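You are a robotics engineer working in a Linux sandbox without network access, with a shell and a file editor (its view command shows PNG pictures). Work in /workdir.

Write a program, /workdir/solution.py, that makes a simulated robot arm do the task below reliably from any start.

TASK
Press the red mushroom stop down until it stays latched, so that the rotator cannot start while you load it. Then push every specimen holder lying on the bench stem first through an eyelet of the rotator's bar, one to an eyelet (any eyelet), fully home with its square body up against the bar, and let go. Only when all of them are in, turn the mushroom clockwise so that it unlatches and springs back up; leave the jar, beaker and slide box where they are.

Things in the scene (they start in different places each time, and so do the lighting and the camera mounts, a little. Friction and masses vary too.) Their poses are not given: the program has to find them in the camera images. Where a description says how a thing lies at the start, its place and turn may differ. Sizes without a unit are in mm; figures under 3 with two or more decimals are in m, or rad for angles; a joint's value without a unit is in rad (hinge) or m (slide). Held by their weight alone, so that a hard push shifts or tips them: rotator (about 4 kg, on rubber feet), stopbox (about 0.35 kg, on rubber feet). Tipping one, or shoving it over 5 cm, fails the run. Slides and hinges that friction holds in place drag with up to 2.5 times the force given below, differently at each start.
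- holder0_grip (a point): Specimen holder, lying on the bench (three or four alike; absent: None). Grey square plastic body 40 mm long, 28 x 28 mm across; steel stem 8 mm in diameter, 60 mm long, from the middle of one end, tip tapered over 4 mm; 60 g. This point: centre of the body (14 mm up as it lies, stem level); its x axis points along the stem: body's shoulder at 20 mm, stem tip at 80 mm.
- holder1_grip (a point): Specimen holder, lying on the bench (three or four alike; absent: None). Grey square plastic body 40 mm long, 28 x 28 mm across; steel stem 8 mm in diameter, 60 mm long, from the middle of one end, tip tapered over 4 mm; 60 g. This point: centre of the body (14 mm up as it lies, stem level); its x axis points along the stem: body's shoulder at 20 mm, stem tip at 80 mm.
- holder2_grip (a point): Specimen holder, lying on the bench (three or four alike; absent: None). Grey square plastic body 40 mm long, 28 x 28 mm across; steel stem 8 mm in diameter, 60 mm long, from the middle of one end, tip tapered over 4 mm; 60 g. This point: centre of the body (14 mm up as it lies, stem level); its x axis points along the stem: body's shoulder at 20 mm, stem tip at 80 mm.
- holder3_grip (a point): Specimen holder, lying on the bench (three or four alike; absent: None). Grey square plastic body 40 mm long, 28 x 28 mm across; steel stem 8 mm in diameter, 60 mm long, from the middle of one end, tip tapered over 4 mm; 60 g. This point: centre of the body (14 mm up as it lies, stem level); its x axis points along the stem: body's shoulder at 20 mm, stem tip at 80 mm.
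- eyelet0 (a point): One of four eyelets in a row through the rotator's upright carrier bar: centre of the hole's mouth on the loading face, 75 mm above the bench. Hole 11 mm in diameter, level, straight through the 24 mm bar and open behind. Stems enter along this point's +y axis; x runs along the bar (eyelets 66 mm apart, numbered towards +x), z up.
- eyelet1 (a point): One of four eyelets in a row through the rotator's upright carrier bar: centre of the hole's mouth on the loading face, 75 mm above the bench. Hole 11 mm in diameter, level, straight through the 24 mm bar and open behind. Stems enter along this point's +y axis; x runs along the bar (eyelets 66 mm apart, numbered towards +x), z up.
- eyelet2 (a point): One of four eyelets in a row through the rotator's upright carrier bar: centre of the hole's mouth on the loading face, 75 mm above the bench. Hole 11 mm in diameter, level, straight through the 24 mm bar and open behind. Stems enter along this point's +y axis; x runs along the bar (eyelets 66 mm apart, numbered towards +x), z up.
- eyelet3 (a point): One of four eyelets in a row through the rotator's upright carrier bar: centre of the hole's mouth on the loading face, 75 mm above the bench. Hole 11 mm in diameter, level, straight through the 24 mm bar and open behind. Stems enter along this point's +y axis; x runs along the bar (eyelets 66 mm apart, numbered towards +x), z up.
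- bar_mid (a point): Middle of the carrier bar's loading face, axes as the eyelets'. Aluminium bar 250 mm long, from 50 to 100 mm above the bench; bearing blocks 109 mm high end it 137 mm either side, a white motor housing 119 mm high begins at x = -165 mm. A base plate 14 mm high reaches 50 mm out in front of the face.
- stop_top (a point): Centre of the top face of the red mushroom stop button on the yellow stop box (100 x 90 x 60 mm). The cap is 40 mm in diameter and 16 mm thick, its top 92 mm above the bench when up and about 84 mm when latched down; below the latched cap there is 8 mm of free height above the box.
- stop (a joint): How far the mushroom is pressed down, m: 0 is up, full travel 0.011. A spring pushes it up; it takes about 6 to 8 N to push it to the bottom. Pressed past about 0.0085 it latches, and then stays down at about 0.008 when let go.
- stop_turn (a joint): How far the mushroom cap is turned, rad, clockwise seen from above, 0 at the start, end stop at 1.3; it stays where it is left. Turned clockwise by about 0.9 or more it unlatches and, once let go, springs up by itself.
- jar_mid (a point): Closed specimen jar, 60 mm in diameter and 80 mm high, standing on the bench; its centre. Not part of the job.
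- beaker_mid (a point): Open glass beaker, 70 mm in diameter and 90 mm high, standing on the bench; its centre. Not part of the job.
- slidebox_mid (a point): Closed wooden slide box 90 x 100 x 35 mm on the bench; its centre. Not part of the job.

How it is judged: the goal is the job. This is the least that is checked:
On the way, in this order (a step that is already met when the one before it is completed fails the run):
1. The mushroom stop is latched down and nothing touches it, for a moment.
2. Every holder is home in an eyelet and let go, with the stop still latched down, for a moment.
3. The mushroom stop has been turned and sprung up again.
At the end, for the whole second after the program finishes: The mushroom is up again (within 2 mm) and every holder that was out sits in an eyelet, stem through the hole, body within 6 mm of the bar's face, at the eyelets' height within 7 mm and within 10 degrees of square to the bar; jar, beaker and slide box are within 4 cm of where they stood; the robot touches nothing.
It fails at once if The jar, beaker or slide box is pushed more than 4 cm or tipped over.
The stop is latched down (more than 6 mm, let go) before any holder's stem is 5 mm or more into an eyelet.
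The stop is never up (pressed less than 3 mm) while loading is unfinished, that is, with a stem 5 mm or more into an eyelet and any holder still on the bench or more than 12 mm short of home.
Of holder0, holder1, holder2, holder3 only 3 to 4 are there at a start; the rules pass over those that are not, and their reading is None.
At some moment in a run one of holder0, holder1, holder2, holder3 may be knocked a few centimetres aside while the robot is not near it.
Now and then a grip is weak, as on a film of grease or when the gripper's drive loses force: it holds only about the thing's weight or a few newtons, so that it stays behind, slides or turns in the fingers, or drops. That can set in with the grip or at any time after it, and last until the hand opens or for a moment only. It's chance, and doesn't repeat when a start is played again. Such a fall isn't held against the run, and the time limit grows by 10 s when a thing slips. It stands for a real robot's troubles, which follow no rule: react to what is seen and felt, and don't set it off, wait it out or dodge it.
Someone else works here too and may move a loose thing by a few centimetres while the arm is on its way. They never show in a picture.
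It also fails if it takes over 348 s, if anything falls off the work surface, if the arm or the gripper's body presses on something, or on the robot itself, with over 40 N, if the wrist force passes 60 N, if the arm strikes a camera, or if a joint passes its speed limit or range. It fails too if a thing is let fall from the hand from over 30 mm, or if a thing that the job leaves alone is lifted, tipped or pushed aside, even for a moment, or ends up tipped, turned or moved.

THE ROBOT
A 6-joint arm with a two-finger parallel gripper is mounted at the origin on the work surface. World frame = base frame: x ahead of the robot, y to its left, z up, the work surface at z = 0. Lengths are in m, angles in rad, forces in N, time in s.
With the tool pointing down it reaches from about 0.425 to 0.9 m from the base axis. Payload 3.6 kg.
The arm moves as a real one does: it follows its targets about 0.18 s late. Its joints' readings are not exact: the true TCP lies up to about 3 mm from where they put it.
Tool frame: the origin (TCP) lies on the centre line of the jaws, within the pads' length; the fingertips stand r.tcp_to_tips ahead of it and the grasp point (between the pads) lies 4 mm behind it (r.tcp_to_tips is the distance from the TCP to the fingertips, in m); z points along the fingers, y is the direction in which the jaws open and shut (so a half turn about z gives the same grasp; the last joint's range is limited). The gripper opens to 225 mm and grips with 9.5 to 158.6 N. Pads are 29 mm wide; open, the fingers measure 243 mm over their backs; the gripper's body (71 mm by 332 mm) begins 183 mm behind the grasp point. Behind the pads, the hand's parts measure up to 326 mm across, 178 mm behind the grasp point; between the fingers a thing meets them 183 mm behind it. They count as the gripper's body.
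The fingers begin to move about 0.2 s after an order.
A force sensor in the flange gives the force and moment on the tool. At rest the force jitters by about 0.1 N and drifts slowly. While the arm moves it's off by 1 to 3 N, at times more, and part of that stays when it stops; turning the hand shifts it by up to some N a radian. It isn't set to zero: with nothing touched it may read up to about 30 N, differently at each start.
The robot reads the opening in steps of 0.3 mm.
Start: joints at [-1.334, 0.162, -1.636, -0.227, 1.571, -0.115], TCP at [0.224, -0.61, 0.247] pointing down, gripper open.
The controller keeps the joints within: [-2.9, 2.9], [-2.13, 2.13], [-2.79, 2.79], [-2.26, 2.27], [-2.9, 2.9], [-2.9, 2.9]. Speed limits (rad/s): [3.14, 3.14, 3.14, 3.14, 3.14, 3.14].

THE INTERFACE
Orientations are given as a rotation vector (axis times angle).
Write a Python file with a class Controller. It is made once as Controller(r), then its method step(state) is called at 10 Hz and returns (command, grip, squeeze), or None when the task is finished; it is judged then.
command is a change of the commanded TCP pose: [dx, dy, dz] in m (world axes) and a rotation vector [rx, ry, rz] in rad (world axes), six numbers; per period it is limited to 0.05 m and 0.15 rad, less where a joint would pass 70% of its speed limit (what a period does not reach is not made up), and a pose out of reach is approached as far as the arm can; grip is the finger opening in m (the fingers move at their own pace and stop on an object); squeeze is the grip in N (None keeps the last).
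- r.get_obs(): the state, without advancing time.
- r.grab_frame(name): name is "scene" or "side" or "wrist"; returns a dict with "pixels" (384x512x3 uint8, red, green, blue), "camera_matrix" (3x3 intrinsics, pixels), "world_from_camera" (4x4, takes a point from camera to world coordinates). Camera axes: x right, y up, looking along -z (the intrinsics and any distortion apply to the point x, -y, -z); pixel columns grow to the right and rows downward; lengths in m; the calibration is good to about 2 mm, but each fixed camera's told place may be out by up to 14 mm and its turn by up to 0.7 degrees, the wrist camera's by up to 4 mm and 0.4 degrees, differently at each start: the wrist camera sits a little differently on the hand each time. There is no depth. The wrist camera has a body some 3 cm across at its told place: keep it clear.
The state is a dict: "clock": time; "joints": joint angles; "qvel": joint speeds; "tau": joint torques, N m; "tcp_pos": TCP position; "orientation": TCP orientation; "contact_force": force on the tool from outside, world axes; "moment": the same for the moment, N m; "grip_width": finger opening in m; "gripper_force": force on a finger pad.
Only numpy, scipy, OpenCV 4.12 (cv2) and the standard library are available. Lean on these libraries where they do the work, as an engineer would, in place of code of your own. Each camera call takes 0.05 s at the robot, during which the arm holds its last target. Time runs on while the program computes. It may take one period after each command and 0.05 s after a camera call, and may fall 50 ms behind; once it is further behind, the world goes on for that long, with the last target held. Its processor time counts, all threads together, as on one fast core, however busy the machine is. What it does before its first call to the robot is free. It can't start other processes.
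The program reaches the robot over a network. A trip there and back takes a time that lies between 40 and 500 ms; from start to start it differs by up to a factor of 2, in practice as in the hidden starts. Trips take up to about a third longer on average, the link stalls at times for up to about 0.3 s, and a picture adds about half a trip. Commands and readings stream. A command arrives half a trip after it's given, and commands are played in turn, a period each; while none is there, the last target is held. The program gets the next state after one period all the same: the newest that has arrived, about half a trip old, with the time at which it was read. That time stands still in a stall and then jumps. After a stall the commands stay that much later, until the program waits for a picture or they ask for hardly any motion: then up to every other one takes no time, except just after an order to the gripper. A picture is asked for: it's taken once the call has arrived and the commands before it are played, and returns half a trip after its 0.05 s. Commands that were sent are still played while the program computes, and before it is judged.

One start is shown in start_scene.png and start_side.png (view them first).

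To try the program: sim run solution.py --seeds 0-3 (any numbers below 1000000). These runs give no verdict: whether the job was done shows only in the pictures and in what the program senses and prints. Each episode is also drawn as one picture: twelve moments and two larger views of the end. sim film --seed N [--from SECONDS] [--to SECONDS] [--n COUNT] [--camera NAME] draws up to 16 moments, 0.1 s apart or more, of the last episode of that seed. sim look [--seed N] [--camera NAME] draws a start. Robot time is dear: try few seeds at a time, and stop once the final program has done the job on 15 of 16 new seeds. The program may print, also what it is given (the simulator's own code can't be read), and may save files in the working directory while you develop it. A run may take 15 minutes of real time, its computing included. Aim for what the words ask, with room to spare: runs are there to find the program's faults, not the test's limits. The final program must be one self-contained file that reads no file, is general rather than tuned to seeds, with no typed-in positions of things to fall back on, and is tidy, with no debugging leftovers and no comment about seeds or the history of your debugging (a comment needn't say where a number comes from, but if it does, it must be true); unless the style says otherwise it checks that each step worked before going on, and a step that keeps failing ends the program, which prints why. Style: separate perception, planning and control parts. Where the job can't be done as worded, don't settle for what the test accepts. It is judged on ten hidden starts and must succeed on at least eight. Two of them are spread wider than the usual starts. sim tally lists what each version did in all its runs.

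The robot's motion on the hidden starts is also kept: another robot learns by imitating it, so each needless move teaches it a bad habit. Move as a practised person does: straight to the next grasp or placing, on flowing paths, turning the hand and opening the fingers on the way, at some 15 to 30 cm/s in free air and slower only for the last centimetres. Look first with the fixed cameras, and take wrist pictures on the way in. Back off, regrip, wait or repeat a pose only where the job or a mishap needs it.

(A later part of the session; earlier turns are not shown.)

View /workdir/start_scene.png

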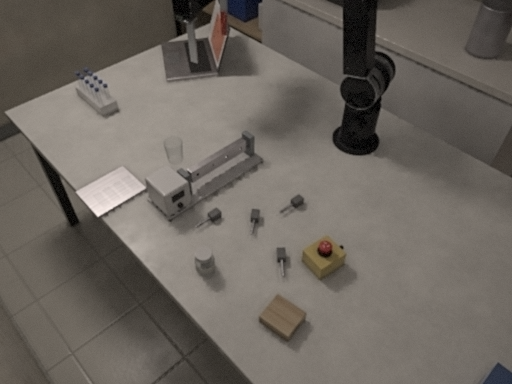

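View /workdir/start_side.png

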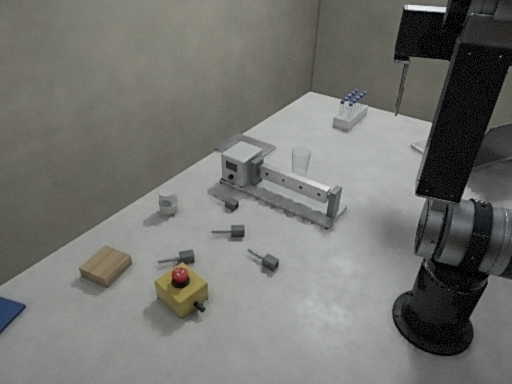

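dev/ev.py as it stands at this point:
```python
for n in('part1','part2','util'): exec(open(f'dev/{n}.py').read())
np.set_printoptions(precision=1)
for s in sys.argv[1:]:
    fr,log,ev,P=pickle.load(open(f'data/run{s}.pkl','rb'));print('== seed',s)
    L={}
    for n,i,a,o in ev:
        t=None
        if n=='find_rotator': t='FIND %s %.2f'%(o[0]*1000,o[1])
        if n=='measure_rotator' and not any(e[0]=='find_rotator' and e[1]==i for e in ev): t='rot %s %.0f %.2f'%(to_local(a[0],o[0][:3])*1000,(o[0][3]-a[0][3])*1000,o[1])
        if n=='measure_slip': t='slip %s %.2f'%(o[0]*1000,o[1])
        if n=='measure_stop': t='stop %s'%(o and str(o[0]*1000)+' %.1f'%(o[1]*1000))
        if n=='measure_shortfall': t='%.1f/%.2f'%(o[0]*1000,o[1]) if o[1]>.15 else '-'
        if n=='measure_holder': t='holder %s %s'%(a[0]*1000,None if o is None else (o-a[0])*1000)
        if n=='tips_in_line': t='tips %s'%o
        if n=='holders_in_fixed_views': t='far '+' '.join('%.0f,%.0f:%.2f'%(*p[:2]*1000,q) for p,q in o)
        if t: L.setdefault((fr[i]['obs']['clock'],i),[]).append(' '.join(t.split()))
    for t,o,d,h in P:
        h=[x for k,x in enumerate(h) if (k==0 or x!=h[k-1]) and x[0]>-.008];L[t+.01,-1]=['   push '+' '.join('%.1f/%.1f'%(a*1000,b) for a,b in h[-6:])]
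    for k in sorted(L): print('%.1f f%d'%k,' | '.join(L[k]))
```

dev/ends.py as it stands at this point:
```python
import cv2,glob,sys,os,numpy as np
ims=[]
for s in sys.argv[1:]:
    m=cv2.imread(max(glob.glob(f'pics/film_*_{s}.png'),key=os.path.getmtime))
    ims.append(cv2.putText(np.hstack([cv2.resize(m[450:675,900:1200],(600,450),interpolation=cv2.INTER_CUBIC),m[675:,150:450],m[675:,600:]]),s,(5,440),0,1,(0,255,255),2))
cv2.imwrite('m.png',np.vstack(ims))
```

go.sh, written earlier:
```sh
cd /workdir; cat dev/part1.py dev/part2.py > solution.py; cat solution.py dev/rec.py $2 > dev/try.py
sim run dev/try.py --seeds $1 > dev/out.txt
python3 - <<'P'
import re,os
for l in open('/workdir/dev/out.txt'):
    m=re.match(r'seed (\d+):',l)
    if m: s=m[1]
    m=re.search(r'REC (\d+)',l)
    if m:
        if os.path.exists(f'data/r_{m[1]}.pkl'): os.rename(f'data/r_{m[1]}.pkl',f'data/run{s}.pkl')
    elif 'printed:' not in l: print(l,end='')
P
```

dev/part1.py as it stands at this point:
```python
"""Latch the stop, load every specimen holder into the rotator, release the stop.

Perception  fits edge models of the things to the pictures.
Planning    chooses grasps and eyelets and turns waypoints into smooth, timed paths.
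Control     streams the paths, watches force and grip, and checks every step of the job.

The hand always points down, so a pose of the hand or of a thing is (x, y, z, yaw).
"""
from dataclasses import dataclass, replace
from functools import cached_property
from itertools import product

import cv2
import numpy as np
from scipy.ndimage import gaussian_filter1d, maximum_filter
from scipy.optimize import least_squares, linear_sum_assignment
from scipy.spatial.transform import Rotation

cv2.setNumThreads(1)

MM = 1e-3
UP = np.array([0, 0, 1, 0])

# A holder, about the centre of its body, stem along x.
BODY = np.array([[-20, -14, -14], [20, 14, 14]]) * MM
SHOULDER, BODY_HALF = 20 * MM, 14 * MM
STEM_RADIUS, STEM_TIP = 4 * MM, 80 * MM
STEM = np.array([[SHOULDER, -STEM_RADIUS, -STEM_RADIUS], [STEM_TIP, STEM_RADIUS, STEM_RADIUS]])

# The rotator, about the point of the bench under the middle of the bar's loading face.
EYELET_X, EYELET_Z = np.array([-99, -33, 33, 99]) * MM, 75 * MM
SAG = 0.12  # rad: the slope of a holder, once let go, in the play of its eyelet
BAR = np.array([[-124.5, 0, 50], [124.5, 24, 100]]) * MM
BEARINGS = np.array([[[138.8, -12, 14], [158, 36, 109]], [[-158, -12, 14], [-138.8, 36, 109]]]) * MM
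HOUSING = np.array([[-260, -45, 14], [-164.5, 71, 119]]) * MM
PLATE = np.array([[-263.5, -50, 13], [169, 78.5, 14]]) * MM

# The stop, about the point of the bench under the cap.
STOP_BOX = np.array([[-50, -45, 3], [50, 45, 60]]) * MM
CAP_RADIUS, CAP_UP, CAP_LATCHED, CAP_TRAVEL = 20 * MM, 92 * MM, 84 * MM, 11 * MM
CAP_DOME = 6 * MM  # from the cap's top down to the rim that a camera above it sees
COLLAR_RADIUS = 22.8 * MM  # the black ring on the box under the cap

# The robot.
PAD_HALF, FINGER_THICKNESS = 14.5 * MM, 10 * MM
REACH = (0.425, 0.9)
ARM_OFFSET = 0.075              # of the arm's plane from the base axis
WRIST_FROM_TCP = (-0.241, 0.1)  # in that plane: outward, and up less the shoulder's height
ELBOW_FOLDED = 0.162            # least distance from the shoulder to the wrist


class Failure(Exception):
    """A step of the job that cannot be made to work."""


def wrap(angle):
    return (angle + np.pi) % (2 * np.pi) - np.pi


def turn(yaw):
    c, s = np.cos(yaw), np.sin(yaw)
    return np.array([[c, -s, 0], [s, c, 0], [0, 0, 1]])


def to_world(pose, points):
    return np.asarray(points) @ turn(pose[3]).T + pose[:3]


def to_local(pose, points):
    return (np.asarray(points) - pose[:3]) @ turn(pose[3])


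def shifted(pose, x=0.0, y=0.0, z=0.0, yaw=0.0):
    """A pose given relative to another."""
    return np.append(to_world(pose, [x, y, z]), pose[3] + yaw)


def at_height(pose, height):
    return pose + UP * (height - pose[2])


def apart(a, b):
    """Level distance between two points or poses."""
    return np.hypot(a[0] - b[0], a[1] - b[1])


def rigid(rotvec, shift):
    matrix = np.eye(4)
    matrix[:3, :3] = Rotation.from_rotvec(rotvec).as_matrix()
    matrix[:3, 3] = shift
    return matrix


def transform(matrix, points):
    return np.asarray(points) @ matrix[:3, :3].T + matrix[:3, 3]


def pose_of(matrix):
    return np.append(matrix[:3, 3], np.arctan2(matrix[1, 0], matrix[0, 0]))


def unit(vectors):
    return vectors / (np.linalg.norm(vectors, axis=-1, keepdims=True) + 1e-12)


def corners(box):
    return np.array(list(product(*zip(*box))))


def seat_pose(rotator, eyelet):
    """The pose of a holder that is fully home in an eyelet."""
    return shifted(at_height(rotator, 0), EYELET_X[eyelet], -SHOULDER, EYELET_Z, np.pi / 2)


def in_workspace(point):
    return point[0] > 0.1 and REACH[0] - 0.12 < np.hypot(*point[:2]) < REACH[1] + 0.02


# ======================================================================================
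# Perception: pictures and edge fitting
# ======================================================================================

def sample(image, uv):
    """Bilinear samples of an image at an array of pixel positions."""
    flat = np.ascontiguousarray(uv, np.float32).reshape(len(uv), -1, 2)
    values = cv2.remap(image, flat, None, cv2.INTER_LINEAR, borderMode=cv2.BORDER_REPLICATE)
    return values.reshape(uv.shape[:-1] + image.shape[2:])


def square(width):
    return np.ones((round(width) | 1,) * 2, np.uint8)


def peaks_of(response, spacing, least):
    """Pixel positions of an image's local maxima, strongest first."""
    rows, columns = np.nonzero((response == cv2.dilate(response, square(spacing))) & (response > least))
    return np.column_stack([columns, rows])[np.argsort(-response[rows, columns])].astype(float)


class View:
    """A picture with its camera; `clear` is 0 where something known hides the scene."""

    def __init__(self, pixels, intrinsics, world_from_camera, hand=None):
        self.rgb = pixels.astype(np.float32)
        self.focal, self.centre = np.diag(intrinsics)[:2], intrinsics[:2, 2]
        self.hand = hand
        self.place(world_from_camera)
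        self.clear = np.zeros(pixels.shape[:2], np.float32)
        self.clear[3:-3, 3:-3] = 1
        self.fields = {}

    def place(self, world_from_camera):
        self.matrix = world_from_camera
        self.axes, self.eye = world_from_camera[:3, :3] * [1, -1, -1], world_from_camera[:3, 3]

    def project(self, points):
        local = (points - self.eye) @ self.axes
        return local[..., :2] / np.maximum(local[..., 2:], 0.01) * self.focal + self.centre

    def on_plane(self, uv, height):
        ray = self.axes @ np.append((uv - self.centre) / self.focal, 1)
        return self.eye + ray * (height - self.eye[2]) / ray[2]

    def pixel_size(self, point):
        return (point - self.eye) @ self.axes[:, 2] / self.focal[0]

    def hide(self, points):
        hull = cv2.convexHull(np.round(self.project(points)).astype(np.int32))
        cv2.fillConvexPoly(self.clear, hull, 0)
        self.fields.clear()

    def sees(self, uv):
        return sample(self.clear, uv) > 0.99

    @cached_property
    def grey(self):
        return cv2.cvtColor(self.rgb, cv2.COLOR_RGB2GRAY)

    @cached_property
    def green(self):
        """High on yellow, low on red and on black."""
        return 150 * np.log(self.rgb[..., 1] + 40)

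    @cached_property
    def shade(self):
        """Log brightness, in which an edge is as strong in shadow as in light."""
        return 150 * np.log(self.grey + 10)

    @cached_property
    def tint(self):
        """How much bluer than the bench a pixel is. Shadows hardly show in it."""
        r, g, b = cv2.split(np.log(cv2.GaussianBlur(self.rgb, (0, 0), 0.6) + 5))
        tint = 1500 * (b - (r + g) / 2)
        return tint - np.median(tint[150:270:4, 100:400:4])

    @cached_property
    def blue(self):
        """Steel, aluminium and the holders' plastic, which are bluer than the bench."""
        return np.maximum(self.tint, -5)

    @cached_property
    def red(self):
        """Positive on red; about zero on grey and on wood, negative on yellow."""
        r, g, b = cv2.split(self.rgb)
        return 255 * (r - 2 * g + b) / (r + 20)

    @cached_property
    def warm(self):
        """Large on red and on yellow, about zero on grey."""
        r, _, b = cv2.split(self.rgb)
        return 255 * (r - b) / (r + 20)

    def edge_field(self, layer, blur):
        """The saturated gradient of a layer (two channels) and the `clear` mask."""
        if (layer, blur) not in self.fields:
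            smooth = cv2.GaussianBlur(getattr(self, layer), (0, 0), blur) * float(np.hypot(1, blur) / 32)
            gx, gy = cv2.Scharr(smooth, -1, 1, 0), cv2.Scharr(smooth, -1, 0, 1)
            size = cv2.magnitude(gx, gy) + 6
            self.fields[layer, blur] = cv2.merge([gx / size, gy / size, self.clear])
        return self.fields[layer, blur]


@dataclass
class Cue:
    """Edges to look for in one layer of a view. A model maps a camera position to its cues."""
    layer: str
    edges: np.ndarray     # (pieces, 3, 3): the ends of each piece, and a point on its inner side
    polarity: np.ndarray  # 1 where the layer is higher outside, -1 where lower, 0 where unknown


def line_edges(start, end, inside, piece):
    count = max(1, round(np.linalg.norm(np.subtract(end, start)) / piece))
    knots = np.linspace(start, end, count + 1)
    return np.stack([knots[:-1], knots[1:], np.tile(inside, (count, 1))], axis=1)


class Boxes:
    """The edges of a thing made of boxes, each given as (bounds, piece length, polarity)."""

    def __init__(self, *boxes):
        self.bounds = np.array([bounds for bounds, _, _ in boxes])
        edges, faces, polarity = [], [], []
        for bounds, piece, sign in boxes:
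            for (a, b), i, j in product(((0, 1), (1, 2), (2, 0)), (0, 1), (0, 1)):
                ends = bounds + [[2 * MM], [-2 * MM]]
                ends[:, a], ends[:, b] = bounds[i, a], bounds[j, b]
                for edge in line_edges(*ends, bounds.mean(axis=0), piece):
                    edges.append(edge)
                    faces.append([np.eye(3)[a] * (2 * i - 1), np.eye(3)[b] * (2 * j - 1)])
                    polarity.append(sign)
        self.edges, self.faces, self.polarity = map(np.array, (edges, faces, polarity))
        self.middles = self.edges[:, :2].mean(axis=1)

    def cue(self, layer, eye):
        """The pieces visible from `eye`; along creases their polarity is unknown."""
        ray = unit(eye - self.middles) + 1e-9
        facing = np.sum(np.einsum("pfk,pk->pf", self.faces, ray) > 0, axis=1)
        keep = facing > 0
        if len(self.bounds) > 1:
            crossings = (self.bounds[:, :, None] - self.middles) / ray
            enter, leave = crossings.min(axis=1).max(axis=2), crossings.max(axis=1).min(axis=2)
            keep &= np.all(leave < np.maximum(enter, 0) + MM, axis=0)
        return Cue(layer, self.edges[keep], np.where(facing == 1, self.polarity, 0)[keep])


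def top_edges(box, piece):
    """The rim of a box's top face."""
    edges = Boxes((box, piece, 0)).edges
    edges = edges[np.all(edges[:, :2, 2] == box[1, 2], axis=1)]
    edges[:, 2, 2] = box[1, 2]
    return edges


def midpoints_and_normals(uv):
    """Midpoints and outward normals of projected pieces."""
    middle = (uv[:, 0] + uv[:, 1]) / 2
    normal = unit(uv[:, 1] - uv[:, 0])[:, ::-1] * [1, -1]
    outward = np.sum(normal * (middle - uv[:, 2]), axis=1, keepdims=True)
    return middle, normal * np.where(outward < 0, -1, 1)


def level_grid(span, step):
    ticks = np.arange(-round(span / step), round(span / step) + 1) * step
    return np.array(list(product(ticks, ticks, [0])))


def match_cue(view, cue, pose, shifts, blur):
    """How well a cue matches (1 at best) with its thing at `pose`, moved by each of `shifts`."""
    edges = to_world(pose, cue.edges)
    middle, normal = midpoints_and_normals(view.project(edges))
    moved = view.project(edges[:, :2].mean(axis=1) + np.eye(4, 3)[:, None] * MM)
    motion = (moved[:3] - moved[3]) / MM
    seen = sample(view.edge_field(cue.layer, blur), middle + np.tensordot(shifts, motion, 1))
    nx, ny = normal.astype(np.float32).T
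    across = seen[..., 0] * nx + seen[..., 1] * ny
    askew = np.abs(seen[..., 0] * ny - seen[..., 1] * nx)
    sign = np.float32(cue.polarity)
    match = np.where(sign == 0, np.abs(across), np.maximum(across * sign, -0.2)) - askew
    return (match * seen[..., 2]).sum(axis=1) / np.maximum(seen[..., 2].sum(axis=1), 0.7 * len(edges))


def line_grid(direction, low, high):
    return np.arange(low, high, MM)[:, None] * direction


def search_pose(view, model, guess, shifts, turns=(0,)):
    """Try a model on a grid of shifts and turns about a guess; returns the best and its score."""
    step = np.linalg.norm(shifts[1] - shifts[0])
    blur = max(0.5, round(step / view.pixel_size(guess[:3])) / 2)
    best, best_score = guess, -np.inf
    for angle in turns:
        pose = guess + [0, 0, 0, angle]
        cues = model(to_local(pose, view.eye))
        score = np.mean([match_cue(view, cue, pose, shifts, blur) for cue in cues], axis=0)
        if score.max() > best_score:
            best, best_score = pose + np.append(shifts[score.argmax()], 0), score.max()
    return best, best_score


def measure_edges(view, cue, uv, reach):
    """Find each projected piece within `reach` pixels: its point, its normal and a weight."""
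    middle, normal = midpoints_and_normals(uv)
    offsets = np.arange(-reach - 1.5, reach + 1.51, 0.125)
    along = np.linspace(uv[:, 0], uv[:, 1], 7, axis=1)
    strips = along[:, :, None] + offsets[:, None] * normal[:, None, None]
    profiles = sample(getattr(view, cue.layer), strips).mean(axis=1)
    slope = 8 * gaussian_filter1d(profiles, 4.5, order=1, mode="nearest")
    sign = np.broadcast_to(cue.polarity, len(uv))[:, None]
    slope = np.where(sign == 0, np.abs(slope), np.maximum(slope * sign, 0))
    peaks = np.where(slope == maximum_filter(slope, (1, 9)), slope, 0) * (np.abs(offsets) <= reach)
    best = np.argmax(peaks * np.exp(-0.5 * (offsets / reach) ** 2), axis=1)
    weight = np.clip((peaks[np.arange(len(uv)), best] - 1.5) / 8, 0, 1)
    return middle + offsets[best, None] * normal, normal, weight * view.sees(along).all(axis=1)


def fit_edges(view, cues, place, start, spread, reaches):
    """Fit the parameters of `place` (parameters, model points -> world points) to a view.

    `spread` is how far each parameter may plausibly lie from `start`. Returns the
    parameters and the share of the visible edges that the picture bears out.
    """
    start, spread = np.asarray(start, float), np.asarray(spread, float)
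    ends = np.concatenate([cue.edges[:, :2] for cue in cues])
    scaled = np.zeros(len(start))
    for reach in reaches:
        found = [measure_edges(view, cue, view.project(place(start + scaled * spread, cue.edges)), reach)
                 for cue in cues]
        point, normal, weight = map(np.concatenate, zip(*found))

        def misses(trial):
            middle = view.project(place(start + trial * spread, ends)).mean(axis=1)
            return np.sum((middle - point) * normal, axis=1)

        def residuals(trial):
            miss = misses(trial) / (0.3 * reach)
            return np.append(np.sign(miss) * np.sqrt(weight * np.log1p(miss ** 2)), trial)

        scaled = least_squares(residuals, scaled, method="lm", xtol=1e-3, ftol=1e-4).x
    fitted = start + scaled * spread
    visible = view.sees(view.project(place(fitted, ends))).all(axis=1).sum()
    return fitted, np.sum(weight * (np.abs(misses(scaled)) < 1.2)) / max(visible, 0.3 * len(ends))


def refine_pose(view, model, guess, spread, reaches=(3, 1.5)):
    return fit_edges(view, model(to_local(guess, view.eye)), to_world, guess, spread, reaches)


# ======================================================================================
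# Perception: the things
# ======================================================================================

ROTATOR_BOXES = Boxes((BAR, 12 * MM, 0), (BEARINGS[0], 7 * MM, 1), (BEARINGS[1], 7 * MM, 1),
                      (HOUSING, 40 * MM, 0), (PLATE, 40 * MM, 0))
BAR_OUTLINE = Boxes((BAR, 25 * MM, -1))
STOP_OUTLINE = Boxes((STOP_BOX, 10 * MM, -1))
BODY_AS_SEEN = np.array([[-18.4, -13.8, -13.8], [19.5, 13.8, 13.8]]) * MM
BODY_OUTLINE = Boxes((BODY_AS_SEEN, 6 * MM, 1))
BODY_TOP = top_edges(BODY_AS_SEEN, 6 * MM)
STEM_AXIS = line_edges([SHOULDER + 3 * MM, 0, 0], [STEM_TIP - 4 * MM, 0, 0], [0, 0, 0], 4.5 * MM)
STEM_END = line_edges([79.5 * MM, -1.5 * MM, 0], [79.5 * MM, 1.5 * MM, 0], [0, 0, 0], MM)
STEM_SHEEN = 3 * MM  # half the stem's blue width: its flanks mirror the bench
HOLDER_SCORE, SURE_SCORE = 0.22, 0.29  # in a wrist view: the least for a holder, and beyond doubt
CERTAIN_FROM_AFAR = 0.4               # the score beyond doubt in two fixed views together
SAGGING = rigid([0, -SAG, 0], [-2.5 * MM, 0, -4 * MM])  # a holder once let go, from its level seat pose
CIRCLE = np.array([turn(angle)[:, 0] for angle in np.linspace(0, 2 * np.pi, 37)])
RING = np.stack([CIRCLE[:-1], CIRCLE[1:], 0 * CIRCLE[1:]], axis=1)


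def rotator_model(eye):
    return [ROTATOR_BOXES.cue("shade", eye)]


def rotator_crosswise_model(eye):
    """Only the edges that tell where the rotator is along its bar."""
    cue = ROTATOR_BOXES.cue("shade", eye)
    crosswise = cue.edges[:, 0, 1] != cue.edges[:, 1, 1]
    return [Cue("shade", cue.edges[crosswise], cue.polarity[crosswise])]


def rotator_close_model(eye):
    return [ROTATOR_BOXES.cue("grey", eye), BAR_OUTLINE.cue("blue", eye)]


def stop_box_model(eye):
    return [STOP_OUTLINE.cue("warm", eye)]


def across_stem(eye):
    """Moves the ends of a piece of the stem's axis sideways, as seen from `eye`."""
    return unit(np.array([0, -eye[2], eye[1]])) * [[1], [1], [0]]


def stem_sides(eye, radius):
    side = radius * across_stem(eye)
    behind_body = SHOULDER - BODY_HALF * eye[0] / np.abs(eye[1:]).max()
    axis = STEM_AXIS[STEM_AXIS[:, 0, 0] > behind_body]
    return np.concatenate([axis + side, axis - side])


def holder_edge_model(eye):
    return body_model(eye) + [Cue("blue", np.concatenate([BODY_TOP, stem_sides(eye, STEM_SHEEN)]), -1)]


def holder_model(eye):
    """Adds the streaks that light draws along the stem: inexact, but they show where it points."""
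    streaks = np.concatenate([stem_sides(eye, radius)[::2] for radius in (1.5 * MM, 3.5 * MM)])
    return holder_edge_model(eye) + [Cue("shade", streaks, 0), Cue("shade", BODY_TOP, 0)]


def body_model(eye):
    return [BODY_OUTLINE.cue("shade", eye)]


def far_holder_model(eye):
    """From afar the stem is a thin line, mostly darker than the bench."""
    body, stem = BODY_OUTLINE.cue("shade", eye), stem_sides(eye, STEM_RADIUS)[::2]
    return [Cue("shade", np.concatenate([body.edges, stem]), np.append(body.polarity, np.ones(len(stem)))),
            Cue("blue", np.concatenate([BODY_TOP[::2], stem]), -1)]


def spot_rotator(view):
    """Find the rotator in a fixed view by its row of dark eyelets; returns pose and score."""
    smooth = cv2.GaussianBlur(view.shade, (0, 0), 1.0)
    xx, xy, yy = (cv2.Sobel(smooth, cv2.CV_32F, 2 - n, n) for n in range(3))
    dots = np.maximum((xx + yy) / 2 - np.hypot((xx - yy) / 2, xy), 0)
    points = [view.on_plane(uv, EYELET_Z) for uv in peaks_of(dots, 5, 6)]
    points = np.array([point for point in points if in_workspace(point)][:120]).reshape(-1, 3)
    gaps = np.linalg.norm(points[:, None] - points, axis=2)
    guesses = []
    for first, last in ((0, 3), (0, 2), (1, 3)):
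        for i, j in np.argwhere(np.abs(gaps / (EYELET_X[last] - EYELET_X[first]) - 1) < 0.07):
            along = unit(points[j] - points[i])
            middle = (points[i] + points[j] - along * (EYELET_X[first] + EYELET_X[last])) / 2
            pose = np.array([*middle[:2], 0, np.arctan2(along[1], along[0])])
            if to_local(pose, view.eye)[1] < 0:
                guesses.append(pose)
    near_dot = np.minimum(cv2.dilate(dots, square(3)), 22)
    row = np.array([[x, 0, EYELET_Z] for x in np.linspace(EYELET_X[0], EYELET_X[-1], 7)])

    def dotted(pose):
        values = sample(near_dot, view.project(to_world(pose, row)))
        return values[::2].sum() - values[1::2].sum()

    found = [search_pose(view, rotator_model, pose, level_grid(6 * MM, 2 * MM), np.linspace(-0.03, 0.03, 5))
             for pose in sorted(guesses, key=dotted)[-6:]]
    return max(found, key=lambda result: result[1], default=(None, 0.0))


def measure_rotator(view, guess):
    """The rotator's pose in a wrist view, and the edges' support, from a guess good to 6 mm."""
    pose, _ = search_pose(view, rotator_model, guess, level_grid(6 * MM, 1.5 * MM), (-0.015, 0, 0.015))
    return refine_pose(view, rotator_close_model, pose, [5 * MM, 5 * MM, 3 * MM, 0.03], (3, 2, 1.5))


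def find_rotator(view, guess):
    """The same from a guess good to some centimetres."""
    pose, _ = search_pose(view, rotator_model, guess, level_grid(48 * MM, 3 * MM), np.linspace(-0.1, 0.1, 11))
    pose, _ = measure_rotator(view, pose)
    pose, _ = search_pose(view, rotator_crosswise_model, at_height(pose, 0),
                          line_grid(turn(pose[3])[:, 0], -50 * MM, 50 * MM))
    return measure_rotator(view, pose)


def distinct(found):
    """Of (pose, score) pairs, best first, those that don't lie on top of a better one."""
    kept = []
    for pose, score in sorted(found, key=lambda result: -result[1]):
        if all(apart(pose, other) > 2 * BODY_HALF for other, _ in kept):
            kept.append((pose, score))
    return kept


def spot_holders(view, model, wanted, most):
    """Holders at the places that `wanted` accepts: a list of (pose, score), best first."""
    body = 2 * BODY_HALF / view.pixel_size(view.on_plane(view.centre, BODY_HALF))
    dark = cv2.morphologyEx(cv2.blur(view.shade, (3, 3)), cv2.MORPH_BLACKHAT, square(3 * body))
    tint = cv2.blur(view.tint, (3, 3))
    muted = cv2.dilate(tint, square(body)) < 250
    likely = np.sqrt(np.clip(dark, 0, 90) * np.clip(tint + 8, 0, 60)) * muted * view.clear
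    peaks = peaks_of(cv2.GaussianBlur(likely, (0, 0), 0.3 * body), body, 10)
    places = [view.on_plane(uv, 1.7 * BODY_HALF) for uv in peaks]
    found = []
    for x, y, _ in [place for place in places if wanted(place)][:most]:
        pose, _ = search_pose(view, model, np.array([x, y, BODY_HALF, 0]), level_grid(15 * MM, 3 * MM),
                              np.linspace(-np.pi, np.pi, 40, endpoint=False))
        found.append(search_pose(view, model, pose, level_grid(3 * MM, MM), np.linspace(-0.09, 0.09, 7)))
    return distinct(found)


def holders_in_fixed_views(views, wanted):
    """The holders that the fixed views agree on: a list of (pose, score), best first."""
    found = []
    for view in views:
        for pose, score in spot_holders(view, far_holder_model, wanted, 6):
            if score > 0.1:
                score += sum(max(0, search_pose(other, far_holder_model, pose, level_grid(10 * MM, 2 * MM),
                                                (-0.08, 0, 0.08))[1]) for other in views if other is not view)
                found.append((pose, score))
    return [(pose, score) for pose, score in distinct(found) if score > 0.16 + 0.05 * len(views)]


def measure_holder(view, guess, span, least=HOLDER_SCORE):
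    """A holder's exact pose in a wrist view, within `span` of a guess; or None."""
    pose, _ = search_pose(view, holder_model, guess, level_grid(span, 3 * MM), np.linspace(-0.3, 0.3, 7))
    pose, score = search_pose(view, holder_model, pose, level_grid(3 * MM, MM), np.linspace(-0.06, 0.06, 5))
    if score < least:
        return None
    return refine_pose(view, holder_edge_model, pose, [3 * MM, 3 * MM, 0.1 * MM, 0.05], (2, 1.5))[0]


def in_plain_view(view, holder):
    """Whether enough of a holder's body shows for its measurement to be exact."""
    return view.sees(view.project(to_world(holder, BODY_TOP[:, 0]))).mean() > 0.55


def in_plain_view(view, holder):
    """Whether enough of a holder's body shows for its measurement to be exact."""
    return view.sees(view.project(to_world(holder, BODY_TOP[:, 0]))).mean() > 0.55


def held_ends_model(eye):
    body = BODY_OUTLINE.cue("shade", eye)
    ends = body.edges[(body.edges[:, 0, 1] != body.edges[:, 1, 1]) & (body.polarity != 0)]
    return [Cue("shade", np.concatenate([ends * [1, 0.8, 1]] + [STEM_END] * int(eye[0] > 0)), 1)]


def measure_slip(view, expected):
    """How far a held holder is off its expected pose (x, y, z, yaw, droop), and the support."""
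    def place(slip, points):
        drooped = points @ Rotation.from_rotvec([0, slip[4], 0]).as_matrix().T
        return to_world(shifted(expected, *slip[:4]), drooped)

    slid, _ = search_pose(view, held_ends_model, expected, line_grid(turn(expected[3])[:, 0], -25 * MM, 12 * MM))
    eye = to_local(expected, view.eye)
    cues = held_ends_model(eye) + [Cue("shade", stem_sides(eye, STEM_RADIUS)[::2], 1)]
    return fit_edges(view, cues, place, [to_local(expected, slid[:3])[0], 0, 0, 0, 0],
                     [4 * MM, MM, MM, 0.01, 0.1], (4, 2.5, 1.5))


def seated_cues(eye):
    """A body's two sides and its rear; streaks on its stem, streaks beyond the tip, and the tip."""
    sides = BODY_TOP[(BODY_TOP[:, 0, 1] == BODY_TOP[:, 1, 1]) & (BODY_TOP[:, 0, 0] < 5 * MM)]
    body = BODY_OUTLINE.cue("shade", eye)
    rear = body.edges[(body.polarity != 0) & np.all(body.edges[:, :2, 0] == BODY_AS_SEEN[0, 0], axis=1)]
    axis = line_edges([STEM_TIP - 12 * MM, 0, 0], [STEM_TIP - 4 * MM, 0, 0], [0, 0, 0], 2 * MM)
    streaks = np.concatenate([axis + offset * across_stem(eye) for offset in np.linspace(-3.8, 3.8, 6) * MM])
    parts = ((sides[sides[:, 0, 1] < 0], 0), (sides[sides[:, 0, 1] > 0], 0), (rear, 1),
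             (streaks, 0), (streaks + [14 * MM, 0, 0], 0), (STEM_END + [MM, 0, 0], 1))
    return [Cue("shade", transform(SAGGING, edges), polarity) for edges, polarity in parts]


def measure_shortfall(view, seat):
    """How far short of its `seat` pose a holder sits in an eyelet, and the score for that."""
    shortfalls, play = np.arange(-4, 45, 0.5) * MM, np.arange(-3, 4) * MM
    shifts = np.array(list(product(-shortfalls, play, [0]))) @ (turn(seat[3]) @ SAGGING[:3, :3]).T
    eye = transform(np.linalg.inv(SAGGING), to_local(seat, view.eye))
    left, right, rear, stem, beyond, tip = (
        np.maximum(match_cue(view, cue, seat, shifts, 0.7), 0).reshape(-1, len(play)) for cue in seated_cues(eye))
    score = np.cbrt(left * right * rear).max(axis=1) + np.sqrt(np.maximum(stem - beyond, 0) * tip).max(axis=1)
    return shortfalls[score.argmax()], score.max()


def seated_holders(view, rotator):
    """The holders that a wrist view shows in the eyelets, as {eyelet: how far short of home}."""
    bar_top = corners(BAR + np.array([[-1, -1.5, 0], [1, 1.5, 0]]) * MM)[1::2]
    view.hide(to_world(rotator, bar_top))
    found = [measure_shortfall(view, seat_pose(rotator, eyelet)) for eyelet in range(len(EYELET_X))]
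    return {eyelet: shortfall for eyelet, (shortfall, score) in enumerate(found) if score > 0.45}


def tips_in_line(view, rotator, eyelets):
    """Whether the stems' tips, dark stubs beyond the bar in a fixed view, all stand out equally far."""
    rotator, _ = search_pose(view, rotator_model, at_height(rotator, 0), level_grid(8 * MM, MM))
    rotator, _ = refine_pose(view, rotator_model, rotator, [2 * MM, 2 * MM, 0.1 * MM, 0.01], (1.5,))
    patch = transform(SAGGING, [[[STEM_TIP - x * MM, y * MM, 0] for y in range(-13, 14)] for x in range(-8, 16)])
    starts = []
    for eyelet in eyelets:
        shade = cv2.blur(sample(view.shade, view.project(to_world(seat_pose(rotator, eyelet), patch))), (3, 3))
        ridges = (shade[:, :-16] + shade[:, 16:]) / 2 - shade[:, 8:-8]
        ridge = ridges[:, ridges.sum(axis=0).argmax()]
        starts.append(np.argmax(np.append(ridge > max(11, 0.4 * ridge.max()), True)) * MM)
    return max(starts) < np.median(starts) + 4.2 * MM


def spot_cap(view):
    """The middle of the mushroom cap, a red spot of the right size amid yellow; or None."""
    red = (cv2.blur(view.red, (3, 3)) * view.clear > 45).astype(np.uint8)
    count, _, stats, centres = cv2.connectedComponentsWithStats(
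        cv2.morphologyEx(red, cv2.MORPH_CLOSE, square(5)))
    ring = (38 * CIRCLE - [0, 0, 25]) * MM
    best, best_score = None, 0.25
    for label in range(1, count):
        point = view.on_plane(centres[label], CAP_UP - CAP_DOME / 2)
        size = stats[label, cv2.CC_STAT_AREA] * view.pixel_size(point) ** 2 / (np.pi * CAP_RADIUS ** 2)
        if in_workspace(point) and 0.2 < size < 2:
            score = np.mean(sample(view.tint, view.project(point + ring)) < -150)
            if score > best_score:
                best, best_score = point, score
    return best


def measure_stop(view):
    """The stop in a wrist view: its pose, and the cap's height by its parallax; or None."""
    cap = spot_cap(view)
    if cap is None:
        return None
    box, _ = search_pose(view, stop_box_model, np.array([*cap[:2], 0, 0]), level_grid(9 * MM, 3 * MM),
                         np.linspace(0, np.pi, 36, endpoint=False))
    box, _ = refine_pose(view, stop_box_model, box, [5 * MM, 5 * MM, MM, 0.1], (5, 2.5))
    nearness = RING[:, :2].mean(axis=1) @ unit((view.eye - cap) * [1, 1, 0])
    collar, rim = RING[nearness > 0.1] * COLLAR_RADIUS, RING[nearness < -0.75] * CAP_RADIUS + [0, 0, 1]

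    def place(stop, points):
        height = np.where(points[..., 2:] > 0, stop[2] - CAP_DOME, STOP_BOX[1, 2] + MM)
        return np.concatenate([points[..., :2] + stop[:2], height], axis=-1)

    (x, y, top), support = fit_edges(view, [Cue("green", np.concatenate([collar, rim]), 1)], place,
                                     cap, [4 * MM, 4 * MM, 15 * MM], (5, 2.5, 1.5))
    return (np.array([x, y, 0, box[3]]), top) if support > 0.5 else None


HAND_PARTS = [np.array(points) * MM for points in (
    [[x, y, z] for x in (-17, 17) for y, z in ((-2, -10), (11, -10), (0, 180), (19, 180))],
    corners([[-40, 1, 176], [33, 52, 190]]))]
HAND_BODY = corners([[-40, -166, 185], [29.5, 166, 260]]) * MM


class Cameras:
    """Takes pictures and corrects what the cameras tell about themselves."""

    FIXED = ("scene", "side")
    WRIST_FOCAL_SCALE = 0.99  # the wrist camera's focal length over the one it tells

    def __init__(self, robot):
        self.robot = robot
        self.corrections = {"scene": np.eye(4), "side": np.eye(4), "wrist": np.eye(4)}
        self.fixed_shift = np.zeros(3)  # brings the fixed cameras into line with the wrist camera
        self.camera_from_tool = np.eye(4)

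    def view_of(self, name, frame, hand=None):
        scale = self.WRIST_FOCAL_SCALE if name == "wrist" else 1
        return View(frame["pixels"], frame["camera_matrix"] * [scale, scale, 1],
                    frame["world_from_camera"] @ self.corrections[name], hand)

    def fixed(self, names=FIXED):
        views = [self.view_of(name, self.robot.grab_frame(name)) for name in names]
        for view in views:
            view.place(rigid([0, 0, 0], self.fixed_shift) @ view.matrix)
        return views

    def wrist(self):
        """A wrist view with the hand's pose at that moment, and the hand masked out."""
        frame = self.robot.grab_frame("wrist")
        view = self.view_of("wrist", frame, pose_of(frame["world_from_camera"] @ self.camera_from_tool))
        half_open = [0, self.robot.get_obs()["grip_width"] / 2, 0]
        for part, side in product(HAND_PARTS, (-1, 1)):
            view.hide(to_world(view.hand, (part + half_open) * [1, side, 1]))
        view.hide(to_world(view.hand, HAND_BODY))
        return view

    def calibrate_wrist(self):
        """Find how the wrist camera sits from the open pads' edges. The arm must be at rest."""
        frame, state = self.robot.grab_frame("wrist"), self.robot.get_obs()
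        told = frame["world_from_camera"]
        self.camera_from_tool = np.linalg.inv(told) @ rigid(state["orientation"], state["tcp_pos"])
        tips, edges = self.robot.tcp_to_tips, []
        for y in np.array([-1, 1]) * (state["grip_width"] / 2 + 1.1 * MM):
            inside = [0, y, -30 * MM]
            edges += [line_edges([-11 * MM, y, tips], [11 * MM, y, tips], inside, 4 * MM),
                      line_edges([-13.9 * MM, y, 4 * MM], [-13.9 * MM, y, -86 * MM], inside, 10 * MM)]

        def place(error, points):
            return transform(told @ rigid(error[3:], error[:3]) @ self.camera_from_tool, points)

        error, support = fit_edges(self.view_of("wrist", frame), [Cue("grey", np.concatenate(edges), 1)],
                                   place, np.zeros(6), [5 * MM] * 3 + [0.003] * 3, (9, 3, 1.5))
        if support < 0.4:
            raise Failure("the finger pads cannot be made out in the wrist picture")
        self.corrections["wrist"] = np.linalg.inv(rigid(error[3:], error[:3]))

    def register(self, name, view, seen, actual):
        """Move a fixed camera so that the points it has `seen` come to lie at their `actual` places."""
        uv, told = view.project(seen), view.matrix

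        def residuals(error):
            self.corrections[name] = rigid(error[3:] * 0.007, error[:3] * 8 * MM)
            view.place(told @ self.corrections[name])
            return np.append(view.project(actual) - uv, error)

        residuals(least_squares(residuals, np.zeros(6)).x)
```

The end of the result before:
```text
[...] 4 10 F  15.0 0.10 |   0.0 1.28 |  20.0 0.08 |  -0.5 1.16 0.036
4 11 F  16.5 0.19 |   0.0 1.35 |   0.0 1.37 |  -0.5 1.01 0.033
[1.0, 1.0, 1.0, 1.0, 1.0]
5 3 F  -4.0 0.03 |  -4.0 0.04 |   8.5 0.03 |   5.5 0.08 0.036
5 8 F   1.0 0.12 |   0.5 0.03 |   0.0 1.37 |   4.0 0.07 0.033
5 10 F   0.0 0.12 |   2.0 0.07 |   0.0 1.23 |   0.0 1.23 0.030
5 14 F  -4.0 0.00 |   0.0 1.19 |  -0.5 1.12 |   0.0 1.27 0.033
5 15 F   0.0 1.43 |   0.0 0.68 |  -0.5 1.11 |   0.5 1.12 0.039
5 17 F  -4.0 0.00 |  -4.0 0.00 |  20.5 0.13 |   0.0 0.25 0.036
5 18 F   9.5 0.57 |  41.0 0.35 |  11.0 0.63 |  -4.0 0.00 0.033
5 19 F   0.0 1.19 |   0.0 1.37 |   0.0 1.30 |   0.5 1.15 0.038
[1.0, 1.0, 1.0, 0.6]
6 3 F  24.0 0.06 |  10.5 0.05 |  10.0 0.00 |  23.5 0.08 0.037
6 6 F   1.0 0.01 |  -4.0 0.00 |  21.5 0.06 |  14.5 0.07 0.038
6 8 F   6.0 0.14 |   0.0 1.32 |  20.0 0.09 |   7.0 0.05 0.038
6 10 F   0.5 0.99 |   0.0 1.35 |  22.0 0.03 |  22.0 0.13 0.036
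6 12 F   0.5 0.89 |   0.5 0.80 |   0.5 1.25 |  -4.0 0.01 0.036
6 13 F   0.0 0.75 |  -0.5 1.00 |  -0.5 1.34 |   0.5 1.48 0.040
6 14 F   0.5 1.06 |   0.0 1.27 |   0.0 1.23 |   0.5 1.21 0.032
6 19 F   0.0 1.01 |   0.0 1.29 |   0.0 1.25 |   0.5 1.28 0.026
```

```bash
cd /workdir && sed -i 's/if score > 0.45}/if score > 0.35}/' dev/part1.py && bash dev/go.sh 100-103 && python3 dev/ev.py 100 101 102 103 | grep -v "push" && python3 dev/ends.py 100 101 102 103
```

View /workdir/m.png

```text
seed 100: ran (71.56 s, 0.68 s of it while the program computed)
  peaks (forces smoothed over 0.04 s; joint_speed as a share of its limit): {'wrist_N': 17.38, 'joint_speed': 0.52}; upsets: ['holder3 knocked at 7.1 s']
    27.3 s: the holder has shifted in the fingers
seed 101: ran (65.91 s, 1.02 s of it while the program computed)
  peaks (forces smoothed over 0.04 s; joint_speed as a share of its limit): {'wrist_N': 14.81, 'joint_speed': 0.44}; upsets: ['holder0 knocked at 26.5 s']
seed 102: ran (71.96 s, 0.79 s of it while the program computed)
  peaks (forces smoothed over 0.04 s; joint_speed as a share of its limit): {'wrist_N': 10.0, 'joint_speed': 0.45}; upsets: ['stopbox was moved 26 mm at 6.1 s', 'holder2 knocked at 9.4 s']
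    28.1 s: the holder slipped out of the fingers
seed 103: ran (63.36 s, 1.02 s of it while the program computed)
  peaks (forces smoothed over 0.04 s; joint_speed as a share of its limit): {'wrist_N': 12.2, 'joint_speed': 0.38}; upsets: ['stopbox was moved 18 mm at 6.4 s', 'holder2 knocked at 35.4 s']
    49.8 s: the rotator does not look fully loaded
seed 100 drawn, picture: /workdir/pics/film_50_100.png
seed 101 drawn, picture: /workdir/pics/film_50_101.png
seed 102 drawn, picture: /workdir/pics/film_50_102.png
seed 103 drawn, picture: /workdir/pics/film_50_103.png
4 run
== seed 100
1.0 f2 far 484,197:0.76 643,121:0.70 538,-89:0.67 513,-12:0.56
4.4 f3 FIND [ 562.1 -208.6 -1.6 2966.5] 0.76
7.4 f4 stop [548.3 371.7 0. -22.1] 91.7
12.6 f5 holder [ 491. 204.4 12.2 -1166.6] [ 2.3 -15.4 -0. 124.9]
16.8 f6 slip [-0.8 0.4 0.8 -1.2 30. ] 1.00 | rot [0.3 1.3 0.3] -3 0.55 | - | - | - | -
22.8 f7 holder [ 545.1 -81.3 12.2 -217.1] [ -1.3 -13.1 -0. 87.2]
27.3 f8 slip [ -1. 0.6 0.1 -2.9 144.4] 0.83
32.8 f9 holder [ 620.8 -68. 12.2 -1748.6] [ 3.7 1.1 -0. -3.3]
36.1 f10 slip [ 1.8 0.1 1.1 -7.4 -14.2] 1.00 | rot [-0.3 1. 0.1] 4 0.59 | - | - | - | -0.5/1.11
41.9 f11 holder [ 519.4 -4.6 12.2 2356.2] [ -2.1 -13.3 -0. -21.2]
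46.9 f12 slip [-0.3 -0.5 -0.1 2.4 -1. ] 1.00
52.8 f13 holder [ 649.8 128.3 12.2 -3081.6] None | holder [ 678. 128.6 12.2 3014.5] [ 0.6 -0. -0. 1. ] | holder [ 570.4 -196. 26.2 -90. ] None
57.7 f14 slip [-0.3 -0.5 0. 2.9 2.9] 1.00
62.1 f15 -3.0/0.31 | 0.0/0.60 | 0.0/0.46 | -0.5/0.49
65.3 f16 stop [543.6 369.4 0. -13. ] 82.0
66.8 f17 tips True
70.1 f18 stop [543.8 369.5 0. -23.2] 93.1
== seed 101
1.2 f2 far 538,221:0.83 460,9:0.76 653,230:0.74 629,-47:0.69
4.9 f3 FIND [ 557.2 -159.4 -1.2 -3066. ] 0.75
7.7 f4 stop [ 365.7 290.3 0. 2730.5] 89.5
13.0 f5 holder [ 530. 242.3 12.6 -725.4] [ 5.5 -16.6 -0. 48.1]
17.3 f6 slip [-0.3 0.5 0.2 -5.3 28.8] 0.90 | rot [-0.4 -0.2 -0.9] -0 0.68 | - | - | - | -
22.9 f7 holder [ 621. -25.1 12.6 1443.7] [ -1.3 -14. 0. 47.9]
28.8 f8 slip [ 0.4 -0.3 -0.1 -3.9 -43.6] 0.68
35.3 f9 holder [ 451.5 31. 12.6 -3201.6] None | holder [ 415.4 -4.2 12.6 -3171.6] [-0.7 0.6 -0. 9.1] | holder [ 430.6 -126.1 26.6 127.1] [-0.2 4.6 -0. 6.9] | holder [ 642.4 -101.3 12.6 -3141.6] None
40.0 f10 slip [ -0.1 -0.6 -0. -11. -9.6] 0.71
46.2 f11 holder [ 644.5 252. 12.6 1757.9] [ 3.2 -19. -0. -24.7]
51.9 f12 slip [ 1.3 0.7 0.2 -2.1 15.9] 0.86 | rot [-0.2 3. 1.4] 4 0.62 | - | 0.0/0.98 | 0.0/0.97 | 0.0/1.18
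56.3 f13 FIND [ 585.3 -160.6 1.5 -3064.9] 0.32 | -1.0/1.00 | 0.0/0.58 | 0.0/0.98 | -0.5/1.24
59.5 f14 stop [ 362.4 288.4 0. 2743. ] 84.1
61.2 f15 tips True
64.5 f16 stop [ 363.1 288.1 0. 2723.4] 92.5
== seed 102
0.8 f2 far 593,99:0.71 605,218:0.66 446,-38:0.58 594,-15:0.51
4.1 f3 FIND [ 495.6 -208.6 -1.5 3085.3] 0.75
7.3 f4 stop [457.2 412.4 0. 267.9] 89.5
12.6 f5 holder [ 599.7 235.1 12.4 -2737.4] [ 2.8 -12.7 -0. -3.4]
17.0 f6 slip [ 0.2 -0.2 0. -3.8 5.1] 0.56
22.9 f7 slip [ -0.2 -0.3 -0.1 -2. -66.6] 0.66
23.8 f8 - | - | 1.5/0.42 | -
25.6 f9 holder [440.7 -21.1 12.4 815.4] [ 2.9 -11.1 -0. 67.2]
29.9 f10 holder [443.5 -32.2 12.4 882.6] [ -8.6 4.6 0. -29.8]
35.0 f11 slip [ 1.6 0.7 -0.1 4.3 -27.4] 0.85 | rot [-0.6 -0.9 -1.1] 0 0.70 | - | - | 0.5/0.70 | -
40.8 f12 holder [ 588.5 2. 12.4 2169.1] [ 6.5 -13.1 0. -84.9]
46.1 f13 slip [ 0.9 -0.2 0. 1.6 30.4] 0.57
53.0 f14 holder [587.2 116.1 12.4 658.3] None | holder [618.9 132.3 12.4 658.3] [ 0.2 0.2 -0. 15.1]
58.2 f15 slip [ 1.2 0.4 -0.1 -4.7 -19.8] 0.87 | rot [-0.4 1.5 1.1] -1 0.68 | 0.5/0.99 | - | -0.5/0.79 | 0.5/0.64
62.5 f16 rot [ 0.7 -0.1 -0.1] 1 0.55 | -0.5/0.88 | -0.5/1.15 | 0.0/0.66 | 0.0/1.05
65.8 f17 stop [454.7 410.2 0. 256.4] 84.9
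67.2 f18 tips True
70.6 f19 stop [455.1 409.8 0. 266. ] 91.6
== seed 103
1.1 f2 far 532,73:0.56 561,194:0.47 550,-87:0.38
4.3 f3 FIND [ 527.1 -229.8 -1.5 -2948.1] 0.79
7.6 f4 stop [ 458. 400.6 0. 3079.2] 94.2
12.9 f5 holder [ 559.9 203. 12. -845.4] [-6.1 -7.9 -0. 77.6]
17.2 f6 slip [ 0.5 0.5 -0.3 2.7 70.8] 0.95 | rot [0.5 1.1 0.3] 2 0.62 | - | - | - | -
25.1 f7 holder [ 548.7 -78.1 12. 1039.6] [ -1.2 -13.3 0. 48.2]
30.1 f8 slip [ 1.9 0.5 1. -1.8 -2.1] 0.95 | rot [-0.6 -0.8 -0.1] -0 0.67 | 0.5/1.26 | - | - | -
36.0 f9 holder [ 531.2 81.5 12. -1885. ] [ 9.2 -8.1 -0. 78. ]
40.0 f10 slip [2.3 0.5 0.5 3.5 7.9] 0.96 | rot [ 0.1 -0.5 -1.1] -1 0.74 | 0.0/1.03 | 0.5/1.15 | - | -
44.3 f11 rot [ 0.3 -0. 0.8] 1 0.66 | -1.0/0.89 | 0.5/0.99 | 0.0/1.20 | -
47.6 f12 stop [ 454.5 398.2 0. 3083.7] 85.4
49.1 f13 tips True
49.5 f14 far 660,-135:0.35
53.2 f15 FIND [ 527.3 -229.7 -1.5 -2947.4] 0.71 | 0.0/1.13 | 0.5/1.19 | 0.0/1.25 | -
54.0 f17 far
57.1 f18 stop [ 454.8 398.5 0. 3089.9] 85.4
62.0 f19 stop [ 455.6 398.2 0. 3079.6] 91.9
```

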